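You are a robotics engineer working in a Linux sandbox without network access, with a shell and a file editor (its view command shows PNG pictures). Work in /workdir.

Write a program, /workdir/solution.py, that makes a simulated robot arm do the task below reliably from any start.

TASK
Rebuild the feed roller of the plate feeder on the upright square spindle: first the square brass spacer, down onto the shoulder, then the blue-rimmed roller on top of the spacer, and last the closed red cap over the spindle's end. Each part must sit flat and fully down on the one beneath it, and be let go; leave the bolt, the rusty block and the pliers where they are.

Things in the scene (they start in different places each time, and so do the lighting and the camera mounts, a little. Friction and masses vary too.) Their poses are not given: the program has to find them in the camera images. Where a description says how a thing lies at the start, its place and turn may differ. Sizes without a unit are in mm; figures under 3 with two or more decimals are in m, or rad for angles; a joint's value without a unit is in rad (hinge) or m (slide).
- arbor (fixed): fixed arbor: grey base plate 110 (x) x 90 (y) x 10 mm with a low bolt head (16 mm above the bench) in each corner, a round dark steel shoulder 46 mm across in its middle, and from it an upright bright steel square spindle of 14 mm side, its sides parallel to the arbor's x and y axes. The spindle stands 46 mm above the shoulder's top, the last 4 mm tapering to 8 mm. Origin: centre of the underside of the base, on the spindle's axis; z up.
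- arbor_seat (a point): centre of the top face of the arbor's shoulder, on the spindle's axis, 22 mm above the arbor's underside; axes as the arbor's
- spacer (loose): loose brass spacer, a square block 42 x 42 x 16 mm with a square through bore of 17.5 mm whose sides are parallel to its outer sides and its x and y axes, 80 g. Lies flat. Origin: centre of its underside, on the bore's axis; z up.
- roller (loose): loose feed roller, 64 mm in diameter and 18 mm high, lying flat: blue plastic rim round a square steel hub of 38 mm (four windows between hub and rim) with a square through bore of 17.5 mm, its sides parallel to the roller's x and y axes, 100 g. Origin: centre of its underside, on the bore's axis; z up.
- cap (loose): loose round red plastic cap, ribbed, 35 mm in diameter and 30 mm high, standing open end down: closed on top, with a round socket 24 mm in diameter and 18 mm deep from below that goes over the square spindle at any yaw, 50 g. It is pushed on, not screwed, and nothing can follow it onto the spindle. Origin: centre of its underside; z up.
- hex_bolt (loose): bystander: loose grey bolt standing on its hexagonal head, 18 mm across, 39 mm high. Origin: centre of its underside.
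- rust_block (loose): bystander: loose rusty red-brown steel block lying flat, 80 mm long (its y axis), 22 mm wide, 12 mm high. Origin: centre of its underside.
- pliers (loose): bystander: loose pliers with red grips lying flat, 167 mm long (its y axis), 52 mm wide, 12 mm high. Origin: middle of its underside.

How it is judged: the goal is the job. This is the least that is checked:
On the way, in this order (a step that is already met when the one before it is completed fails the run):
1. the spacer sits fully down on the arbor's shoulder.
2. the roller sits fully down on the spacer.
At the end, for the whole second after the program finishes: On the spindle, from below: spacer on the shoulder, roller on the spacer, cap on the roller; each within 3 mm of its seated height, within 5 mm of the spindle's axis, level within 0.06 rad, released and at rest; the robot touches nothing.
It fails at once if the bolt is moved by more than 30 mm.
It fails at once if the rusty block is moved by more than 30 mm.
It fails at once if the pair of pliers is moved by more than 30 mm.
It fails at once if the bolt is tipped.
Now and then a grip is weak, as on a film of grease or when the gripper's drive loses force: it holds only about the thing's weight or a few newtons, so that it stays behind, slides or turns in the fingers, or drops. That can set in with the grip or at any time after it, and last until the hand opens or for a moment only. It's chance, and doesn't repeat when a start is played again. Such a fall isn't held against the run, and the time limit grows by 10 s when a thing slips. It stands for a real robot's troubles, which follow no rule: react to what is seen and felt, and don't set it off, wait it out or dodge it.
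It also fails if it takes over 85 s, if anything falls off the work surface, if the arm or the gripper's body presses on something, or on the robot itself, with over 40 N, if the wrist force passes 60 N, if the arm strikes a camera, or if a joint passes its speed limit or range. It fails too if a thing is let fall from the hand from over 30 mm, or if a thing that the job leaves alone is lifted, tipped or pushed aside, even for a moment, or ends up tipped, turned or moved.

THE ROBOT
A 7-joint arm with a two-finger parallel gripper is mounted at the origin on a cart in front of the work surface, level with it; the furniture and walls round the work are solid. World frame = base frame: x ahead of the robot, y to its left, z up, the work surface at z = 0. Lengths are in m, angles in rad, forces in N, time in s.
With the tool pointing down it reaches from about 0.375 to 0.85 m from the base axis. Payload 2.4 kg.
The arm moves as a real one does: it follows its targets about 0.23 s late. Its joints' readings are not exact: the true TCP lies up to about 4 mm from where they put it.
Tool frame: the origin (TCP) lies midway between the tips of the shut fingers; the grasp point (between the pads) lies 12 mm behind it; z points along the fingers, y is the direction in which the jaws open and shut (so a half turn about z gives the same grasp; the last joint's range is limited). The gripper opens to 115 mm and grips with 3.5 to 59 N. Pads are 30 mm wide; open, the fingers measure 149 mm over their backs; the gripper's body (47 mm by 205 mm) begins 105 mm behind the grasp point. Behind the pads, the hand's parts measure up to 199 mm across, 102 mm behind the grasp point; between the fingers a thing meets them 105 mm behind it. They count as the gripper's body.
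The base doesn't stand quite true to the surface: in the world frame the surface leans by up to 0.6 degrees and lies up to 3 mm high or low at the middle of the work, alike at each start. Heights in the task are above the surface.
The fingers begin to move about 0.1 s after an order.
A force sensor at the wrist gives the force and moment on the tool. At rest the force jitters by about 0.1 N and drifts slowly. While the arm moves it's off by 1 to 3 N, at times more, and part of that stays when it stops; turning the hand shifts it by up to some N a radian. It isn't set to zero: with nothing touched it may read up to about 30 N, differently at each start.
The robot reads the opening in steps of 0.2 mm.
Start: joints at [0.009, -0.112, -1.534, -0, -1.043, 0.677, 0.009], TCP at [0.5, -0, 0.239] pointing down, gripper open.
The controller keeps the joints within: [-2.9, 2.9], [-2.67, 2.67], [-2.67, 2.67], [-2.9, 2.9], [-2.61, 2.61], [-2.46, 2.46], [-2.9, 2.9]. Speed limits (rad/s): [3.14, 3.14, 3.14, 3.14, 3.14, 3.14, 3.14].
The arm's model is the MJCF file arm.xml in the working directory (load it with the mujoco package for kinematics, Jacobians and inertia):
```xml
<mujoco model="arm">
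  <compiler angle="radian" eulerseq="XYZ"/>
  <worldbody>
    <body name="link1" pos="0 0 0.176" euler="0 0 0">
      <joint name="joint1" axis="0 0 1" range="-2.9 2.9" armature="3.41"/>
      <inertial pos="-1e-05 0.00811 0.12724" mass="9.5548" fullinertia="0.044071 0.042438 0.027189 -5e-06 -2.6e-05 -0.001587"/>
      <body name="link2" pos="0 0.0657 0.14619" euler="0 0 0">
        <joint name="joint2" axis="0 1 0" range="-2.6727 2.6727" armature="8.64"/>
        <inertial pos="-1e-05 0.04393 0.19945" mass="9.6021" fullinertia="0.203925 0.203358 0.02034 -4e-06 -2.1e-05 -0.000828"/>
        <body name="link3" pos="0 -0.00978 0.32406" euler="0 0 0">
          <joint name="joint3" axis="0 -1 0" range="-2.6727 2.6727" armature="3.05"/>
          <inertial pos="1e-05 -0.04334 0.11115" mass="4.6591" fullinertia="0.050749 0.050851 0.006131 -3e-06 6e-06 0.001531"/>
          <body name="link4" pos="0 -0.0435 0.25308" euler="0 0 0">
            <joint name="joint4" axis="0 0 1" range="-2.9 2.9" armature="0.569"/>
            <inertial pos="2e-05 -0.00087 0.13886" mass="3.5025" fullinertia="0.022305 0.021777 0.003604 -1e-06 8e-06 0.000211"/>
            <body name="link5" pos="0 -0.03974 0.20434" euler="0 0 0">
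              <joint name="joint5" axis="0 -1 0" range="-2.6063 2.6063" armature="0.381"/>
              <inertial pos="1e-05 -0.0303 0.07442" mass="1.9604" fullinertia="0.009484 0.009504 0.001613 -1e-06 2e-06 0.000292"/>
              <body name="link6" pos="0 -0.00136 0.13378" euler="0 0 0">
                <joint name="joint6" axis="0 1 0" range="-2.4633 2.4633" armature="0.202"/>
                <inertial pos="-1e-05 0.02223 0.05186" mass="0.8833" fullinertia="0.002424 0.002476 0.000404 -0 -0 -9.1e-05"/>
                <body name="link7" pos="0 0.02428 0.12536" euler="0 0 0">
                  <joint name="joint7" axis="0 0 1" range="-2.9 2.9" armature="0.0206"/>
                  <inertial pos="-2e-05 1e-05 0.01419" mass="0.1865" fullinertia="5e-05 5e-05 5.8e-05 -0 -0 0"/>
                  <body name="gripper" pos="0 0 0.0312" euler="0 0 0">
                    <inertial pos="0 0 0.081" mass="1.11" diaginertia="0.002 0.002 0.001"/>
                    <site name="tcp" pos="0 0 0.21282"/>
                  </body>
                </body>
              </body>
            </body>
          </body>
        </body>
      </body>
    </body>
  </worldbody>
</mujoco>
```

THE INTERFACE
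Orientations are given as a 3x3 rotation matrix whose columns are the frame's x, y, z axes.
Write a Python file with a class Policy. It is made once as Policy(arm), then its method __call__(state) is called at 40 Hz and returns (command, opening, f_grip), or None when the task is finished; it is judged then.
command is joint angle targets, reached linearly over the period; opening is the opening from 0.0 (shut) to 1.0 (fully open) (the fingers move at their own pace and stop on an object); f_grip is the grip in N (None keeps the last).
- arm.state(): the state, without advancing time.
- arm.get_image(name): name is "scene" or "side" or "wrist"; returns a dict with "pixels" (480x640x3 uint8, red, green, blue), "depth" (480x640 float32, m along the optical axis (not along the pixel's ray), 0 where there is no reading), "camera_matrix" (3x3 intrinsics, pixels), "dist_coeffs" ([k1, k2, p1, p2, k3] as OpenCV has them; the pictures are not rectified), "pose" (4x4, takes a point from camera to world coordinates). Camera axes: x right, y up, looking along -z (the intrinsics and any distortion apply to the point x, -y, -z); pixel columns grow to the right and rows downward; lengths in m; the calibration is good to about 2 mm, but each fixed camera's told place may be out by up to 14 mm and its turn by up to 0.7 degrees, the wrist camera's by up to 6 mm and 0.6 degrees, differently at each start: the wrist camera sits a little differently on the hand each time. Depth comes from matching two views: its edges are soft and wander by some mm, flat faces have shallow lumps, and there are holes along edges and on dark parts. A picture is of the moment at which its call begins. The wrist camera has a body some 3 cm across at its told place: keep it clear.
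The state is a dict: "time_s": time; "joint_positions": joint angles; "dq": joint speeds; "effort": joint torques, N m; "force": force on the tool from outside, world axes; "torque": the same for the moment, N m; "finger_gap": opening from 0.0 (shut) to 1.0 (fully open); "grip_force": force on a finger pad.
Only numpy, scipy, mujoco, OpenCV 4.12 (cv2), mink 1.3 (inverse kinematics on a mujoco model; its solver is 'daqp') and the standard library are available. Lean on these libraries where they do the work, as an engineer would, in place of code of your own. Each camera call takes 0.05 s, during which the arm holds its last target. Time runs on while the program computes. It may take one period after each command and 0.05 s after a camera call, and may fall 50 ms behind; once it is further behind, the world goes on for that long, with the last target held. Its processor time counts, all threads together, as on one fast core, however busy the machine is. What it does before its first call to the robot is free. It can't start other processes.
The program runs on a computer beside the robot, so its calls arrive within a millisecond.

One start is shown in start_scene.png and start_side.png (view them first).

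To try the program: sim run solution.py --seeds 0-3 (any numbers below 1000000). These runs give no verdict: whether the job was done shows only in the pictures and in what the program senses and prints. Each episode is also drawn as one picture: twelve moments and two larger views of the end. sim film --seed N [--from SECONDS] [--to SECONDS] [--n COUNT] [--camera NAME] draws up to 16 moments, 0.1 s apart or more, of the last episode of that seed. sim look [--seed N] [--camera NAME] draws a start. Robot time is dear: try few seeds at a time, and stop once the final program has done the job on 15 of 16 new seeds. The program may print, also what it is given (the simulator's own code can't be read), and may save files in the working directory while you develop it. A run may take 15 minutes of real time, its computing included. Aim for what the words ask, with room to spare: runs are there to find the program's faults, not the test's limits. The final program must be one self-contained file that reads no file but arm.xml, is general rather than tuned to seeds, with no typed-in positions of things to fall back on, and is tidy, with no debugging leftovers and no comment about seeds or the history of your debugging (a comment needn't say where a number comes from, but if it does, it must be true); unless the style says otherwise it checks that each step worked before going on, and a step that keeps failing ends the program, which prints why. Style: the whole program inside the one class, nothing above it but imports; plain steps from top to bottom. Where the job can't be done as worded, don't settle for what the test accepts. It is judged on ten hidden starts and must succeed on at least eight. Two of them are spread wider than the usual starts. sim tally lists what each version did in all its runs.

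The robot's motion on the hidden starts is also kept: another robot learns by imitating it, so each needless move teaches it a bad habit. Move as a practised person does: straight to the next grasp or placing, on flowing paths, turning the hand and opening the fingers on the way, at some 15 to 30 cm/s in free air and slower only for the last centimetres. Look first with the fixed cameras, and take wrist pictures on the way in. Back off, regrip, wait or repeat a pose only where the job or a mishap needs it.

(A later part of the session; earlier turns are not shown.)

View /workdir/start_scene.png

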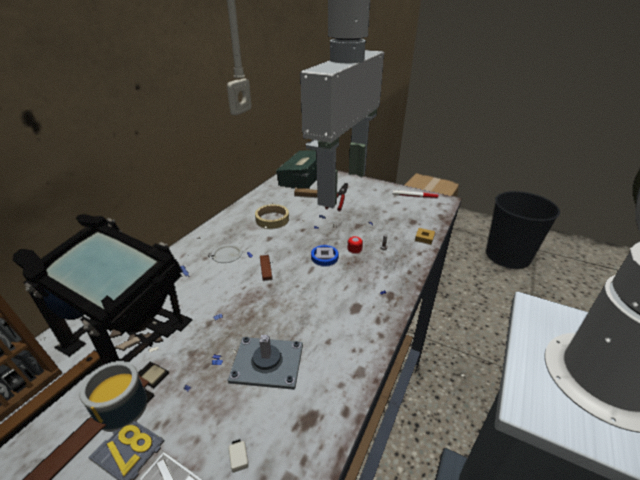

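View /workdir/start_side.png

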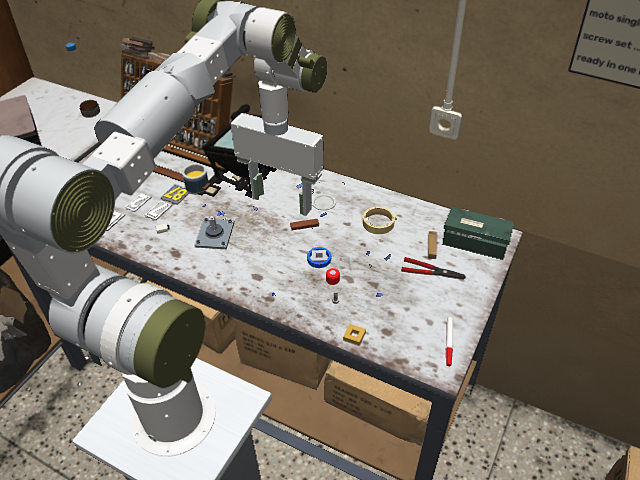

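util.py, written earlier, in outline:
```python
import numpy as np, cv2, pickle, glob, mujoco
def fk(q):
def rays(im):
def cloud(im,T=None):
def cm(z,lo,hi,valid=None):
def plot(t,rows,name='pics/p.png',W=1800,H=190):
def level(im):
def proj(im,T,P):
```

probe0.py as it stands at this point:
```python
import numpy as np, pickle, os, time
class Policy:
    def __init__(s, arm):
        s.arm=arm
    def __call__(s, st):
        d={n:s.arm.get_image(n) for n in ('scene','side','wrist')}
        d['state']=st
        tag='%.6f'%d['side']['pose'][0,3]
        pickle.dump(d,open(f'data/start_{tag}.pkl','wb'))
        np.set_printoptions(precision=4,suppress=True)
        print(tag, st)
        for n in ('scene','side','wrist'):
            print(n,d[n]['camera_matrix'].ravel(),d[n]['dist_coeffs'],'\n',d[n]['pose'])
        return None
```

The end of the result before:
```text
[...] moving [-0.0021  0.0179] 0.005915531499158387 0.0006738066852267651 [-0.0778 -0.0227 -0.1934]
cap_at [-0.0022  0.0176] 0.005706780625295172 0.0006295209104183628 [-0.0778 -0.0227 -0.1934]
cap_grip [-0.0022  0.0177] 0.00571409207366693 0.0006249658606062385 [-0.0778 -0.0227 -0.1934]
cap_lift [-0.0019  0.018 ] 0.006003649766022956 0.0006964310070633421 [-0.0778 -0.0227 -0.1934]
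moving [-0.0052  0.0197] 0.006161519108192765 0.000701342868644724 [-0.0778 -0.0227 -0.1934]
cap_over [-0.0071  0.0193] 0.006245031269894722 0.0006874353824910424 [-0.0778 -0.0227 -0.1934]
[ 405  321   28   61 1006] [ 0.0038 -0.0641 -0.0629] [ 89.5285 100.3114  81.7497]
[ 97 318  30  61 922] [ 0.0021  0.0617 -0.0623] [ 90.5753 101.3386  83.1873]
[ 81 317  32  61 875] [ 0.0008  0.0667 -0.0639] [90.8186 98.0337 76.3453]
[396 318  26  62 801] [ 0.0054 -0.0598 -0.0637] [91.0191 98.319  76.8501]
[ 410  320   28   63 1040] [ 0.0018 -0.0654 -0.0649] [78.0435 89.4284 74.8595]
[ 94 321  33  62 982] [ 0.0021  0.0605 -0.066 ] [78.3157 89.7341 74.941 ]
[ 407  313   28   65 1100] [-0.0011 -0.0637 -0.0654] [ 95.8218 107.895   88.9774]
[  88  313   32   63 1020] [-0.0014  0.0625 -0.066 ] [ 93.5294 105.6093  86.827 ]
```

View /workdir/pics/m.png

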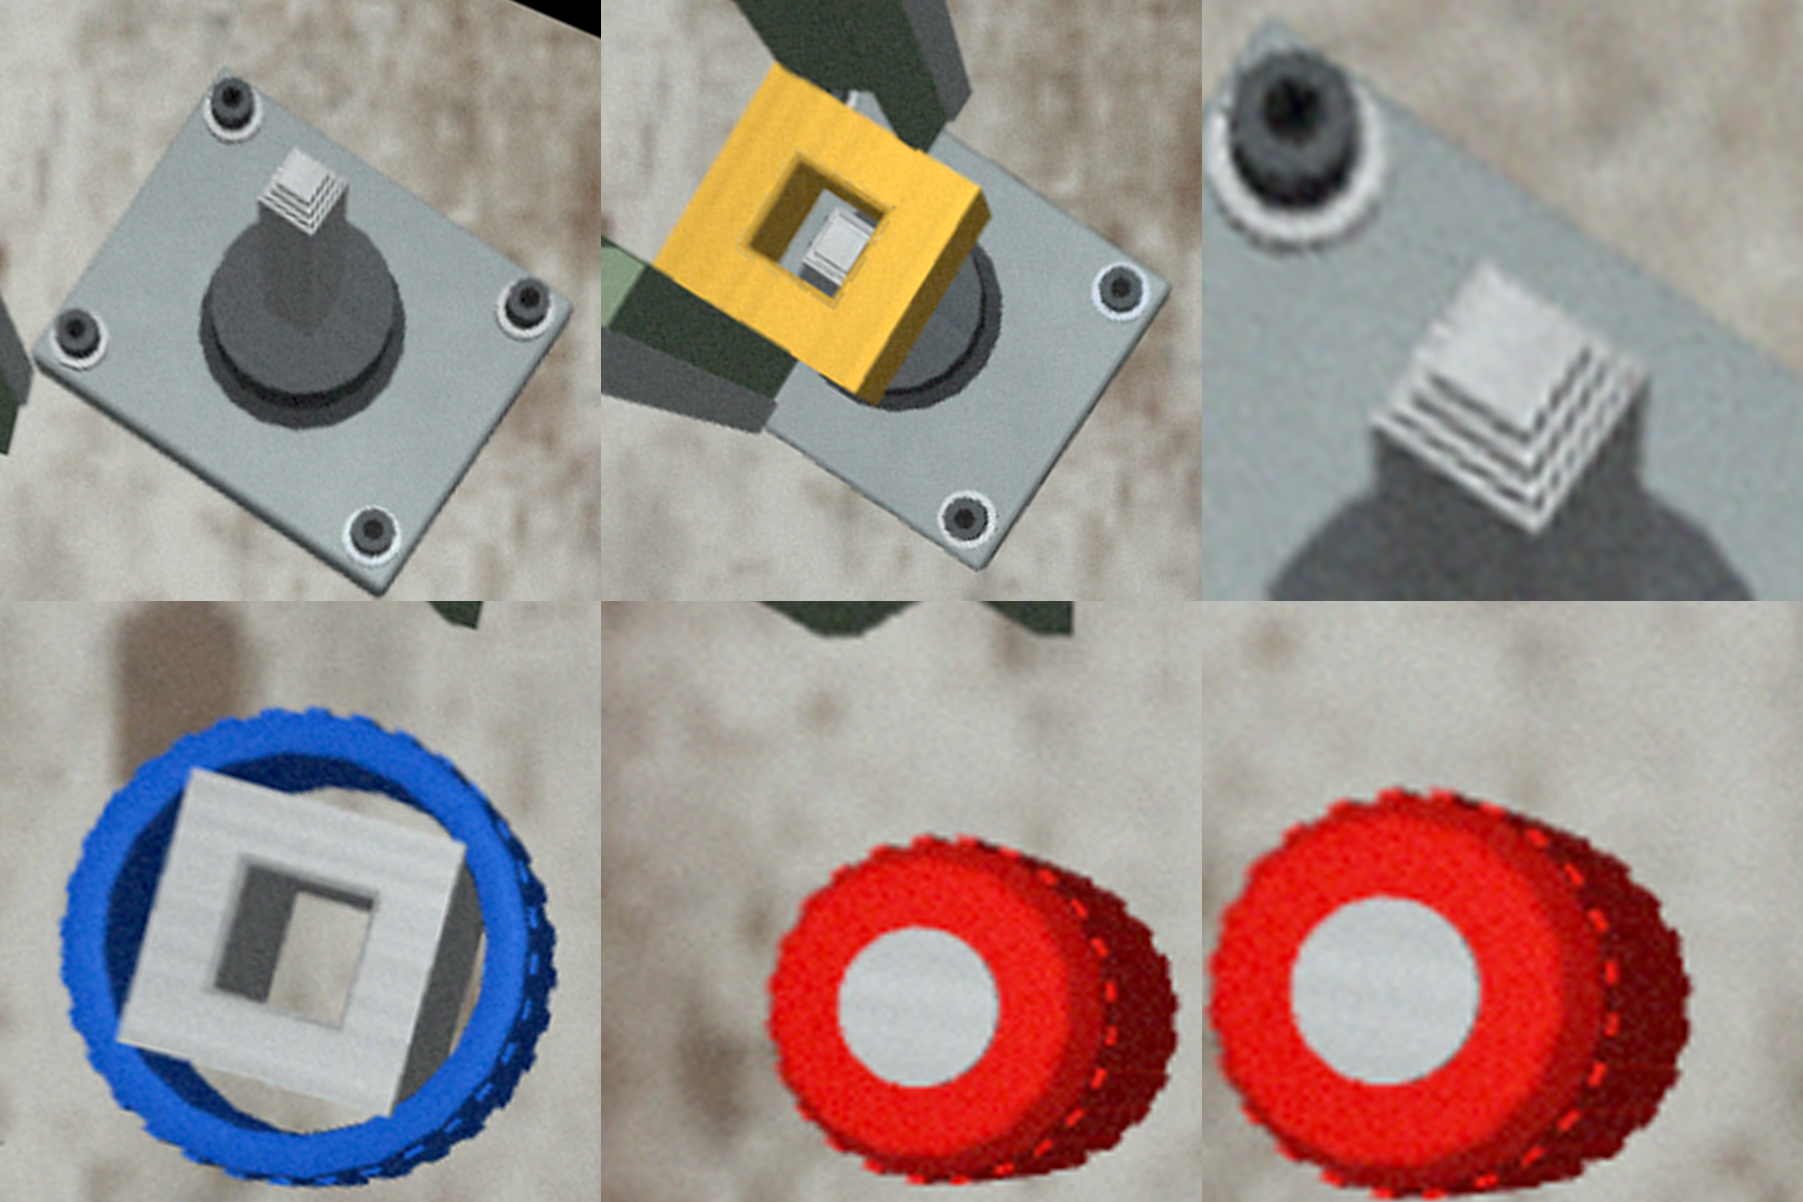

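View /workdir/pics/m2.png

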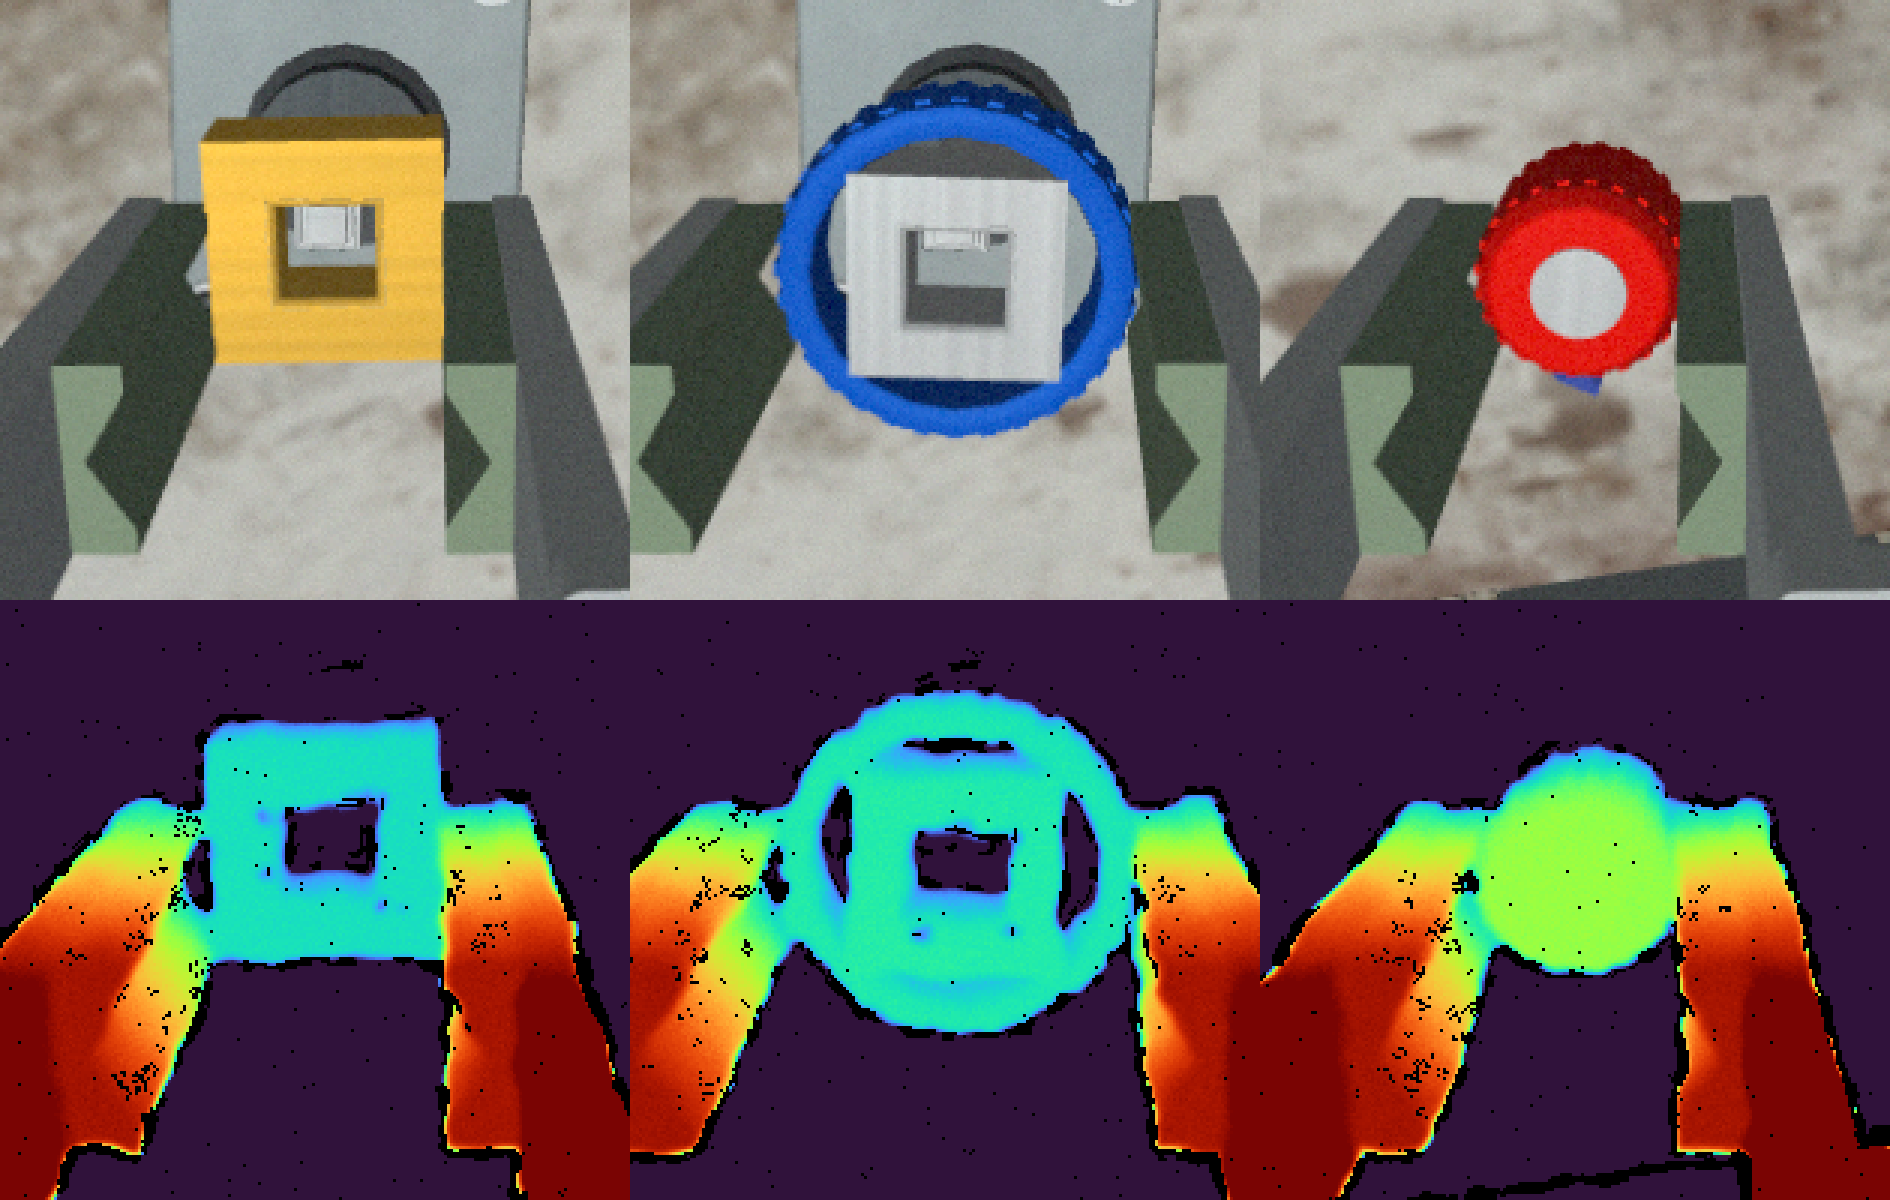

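```bash
cd /workdir; cat > a3.py <<'E'
from util import *
from scipy import signal, optimize
log,ims=pickle.load(open('data/p1.pkl','rb'))
n,st,im=ims[3]; T=np.linalg.inv(fk(st['joint_positions']))@im['pose']; P=cloud(im,T); Rr=rays(im)@T[:3,:3].T
print(im['pixels'][262:272,356,1],im['pixels'][317:326,368,1],im['pixels'][378:388,372,1])
zt=np.median(P[324:332,362:380,2]); print('ztop',zt,np.median(P[372:380,364:380,2]))
hit=lambda r,ax,v:T[:3,3]+r*(v-T[ax,3])/r[ax]
a=hit((Rr[320,368]+Rr[321,368])/2,2,zt); b=hit((Rr[383,372]+Rr[384,372])/2,2,zt); print(a,b,hit((Rr[266,356]+Rr[267,356])/2,0,a[0]))
t=np.array([l[0]['time_s'] for l in log]); q=np.array([l[0]['joint_positions'] for l in log]); qc=np.array([l[1] for l in log])
tt=np.arange(0,34,.005); kt=np.c_[t,t+.0249].ravel()
for j in (0,2,6):
    u=np.interp(tt,kt,np.c_[np.r_[qc[0,j],qc[:-1,j]],qc[:,j]].ravel())
    def f(p):
        b,a=signal.bilinear([1],np.polymul([p[1],1],[p[2],1]),200); y=signal.lfilter(b,a,u-u[0])+u[0]; return (np.interp(t-p[0],tt,y)-q[:,j])[40:]
    r=optimize.least_squares(f,[.05,.1,.05]); print(j,r.x,r.fun.std())
X=np.array([fk(x)[:3,3] for x in q]); pc=np.array([l[3] for l in log])
k=(t>17)&(t<32); plot(t[k],[('speed',np.linalg.norm(np.gradient(X,t,axis=0),axis=1)[k]),('xy err',np.clip(1e3*(X-pc[:,:3])[k,:2],-4,4)),('z',X[k,2])])
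out=[]
for f in sorted(glob.glob('data/start*'))[:2]:
    d=pickle.load(open(f,'rb')); H=np.full((500,350),-1.);C=np.zeros((500,350,3),np.uint8)
    for n in ('side','scene'):
        v=d[n]['depth']>0;P=cloud(d[n])[v];c=d[n]['pixels'][v]; k=(P[:,0]>.3)&(P[:,0]<1.349)&(abs(P[:,1])<.749)&(P[:,2]<.4)&(P[:,2]>-.04); P=P[k];c=c[k];o=np.argsort(P[:,2]);P=P[o]
        i,j=((.75-P[:,1])/.003).astype(int),((P[:,0]-.3)/.003).astype(int); H[i,j]=np.maximum(H[i,j],P[:,2]);C[i,j]=c[o,::-1]
    out+=[cm(H,-.02,.25,H>-1)[:,:230],C[:,:230]]
for o in out: o[:,np.arange(0,230,33.33).astype(int)]=255; o[np.arange(16.7,500,33.33).astype(int)]=255
cv2.imwrite('pics/m.png',cv2.resize(np.hstack(out),None,fx=2,fy=2,interpolation=0))
d=pickle.load(open('data/start_-0.419450.pkl','rb'))
for n,pts in dict(wrist=[(330,99),(285,221),(524,297),(290,38),(610,88),(508,68)],scene=[(290,254),(296,259),(336,287),(413,225),(108,402),(264,228),(430,193),(262,263)],side=[(311,233),(318,239),(258,265),(363,323),(187,163),(444,345),(427,235)]).items():
    h=cv2.cvtColor(d[n]['pixels'],cv2.COLOR_RGB2HSV); print(n,[h[v,u].tolist() for u,v in pts])
E
python a3.py
```

View /workdir/pics/m.png

View /workdir/pics/p.png

```text
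[92 92 92 88 87 39 34 33 37 39] [40 35 33 41 63 84 84 83 87] [84 84 85 82 84 83 85 88 94 90]
ztop -0.06500938028926866 -0.06508264612634293
[-0.0102 -0.0419 -0.065 ] [ 0.0179 -0.0446 -0.065 ] [-0.0102 -0.0434 -0.0044]
0 [0.105  0.1252 0.0007] 0.0008931463995125342
2 [ 0.1165  0.1217 -0.    ] 0.0022411140771951194
6 [0.0355 0.1081 0.0824] 0.0006928853211971408
wrist [[21, 172, 162], [109, 221, 128], [0, 233, 103], [11, 179, 80], [0, 207, 80], [112, 111, 69]]
scene [[20, 140, 200], [19, 138, 137], [110, 74, 151], [2, 184, 108], [22, 169, 186], [22, 85, 108], [1, 113, 154], [9, 126, 109]]
side [[22, 158, 237], [18, 164, 101], [110, 228, 221], [1, 218, 172], [22, 197, 203], [0, 206, 213], [16, 124, 161]]
```

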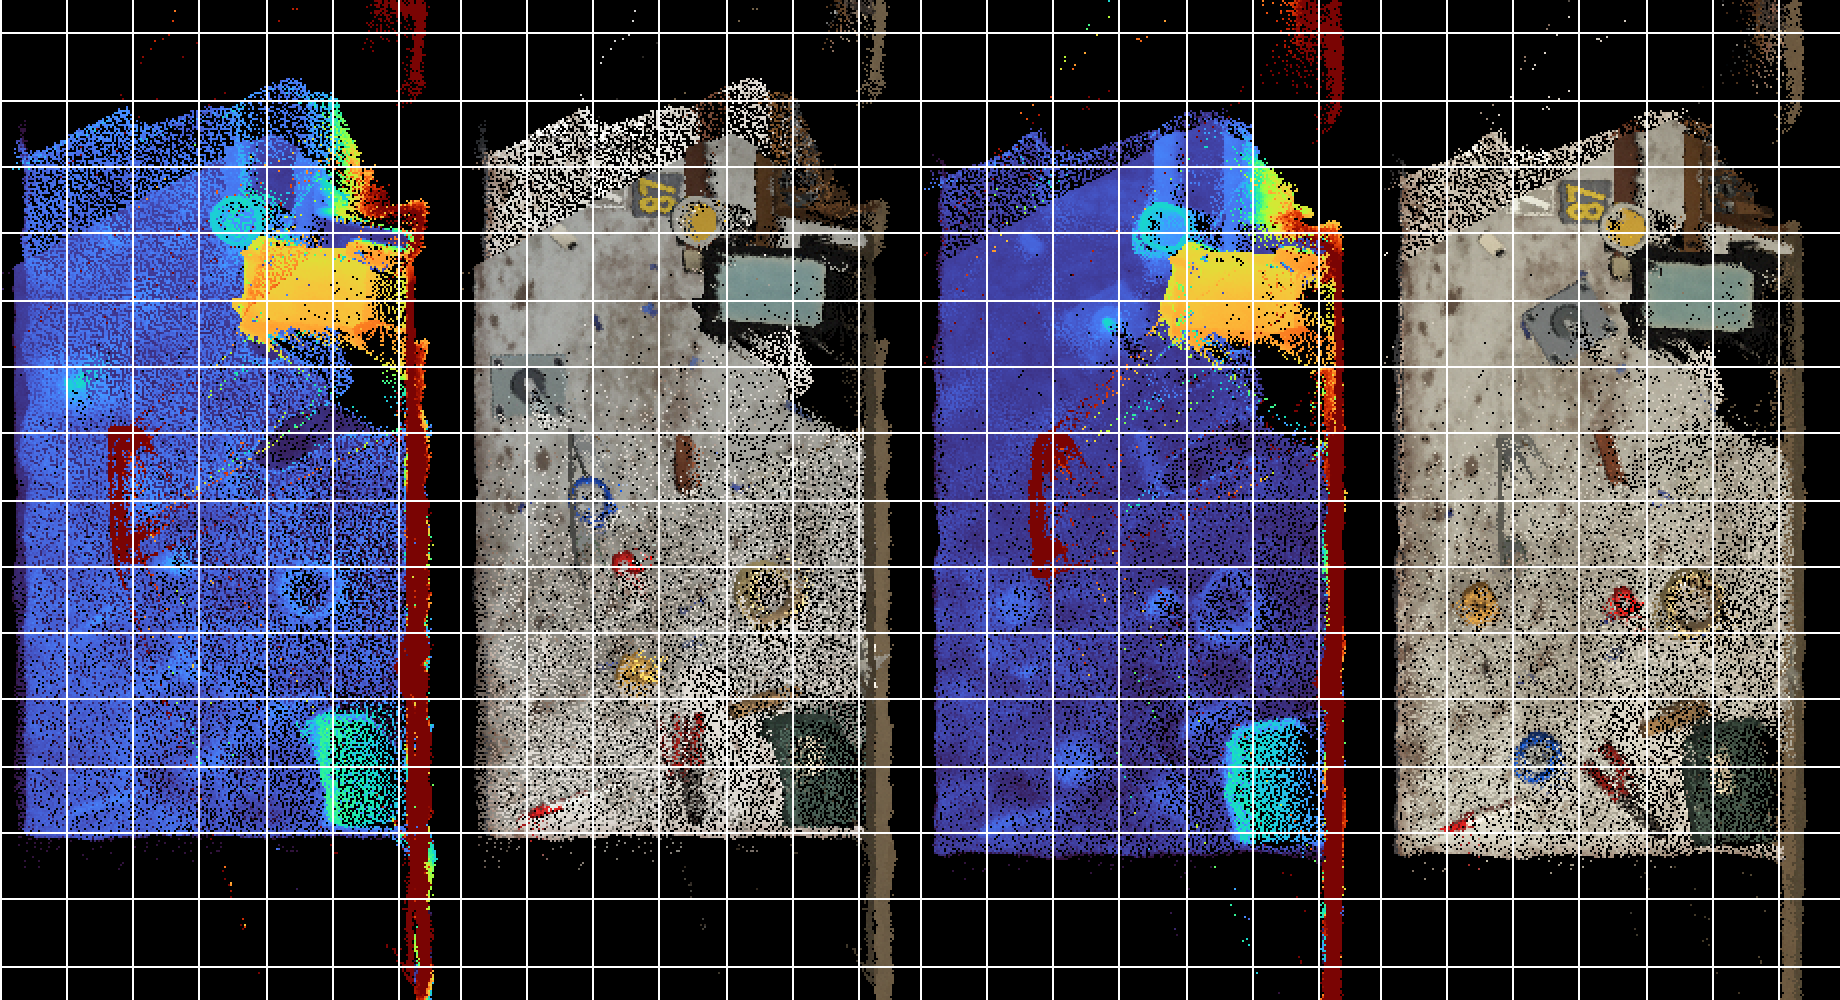

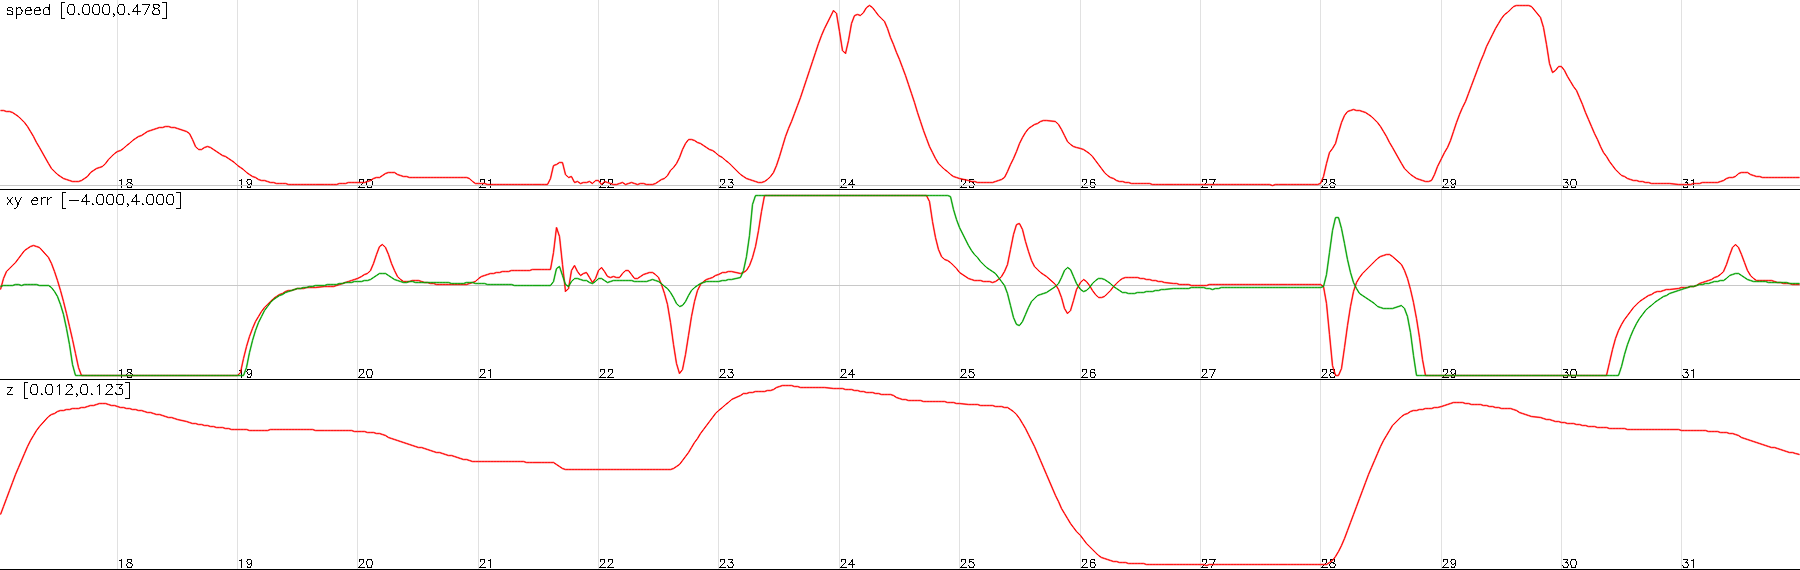

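```bash
cd /workdir; sed -i '/print(tag, st)/,/print(n,d/c\        print(tag)' probe0.py; sim run probe0.py --seeds 4-19 | grep -E "^seed|^    " | paste - - ; python -c "
from util import *
F=sorted(glob.glob('data/start*')); I=[cv2.resize(pickle.load(open(f,'rb'))['wrist']['pixels'][:400,:,::-1],None,fx=.75,fy=.75,interpolation=cv2.INTER_AREA) for f in F]
cv2.imwrite('pics/m.png',np.vstack([np.hstack(I[i:i+4]) for i in range(0,20,4)]))"
```

View /workdir/pics/m.png

```text
seed 4: ran (1.45 s)	    -0.411927
seed 5: ran (1.45 s)	    -0.394021
seed 6: ran (1.45 s)	    -0.419947
seed 7: ran (1.45 s)	    -0.420029
seed 8: ran (1.45 s)	    -0.393896
seed 9: ran (1.45 s)	    -0.403180
seed 10: ran (1.45 s)	    -0.405470
seed 11: ran (1.45 s)	    -0.411280
seed 12: ran (1.45 s)	    -0.399055
seed 13: ran (1.45 s)	    -0.391790
seed 14: ran (1.45 s)	    -0.387679
seed 15: ran (1.45 s)	    -0.385435
seed 16: ran (1.45 s)	    -0.385081
seed 17: ran (1.45 s)	    -0.414372
seed 18: ran (1.45 s)	    -0.416799
seed 19: ran (1.45 s)	    -0.409074
```

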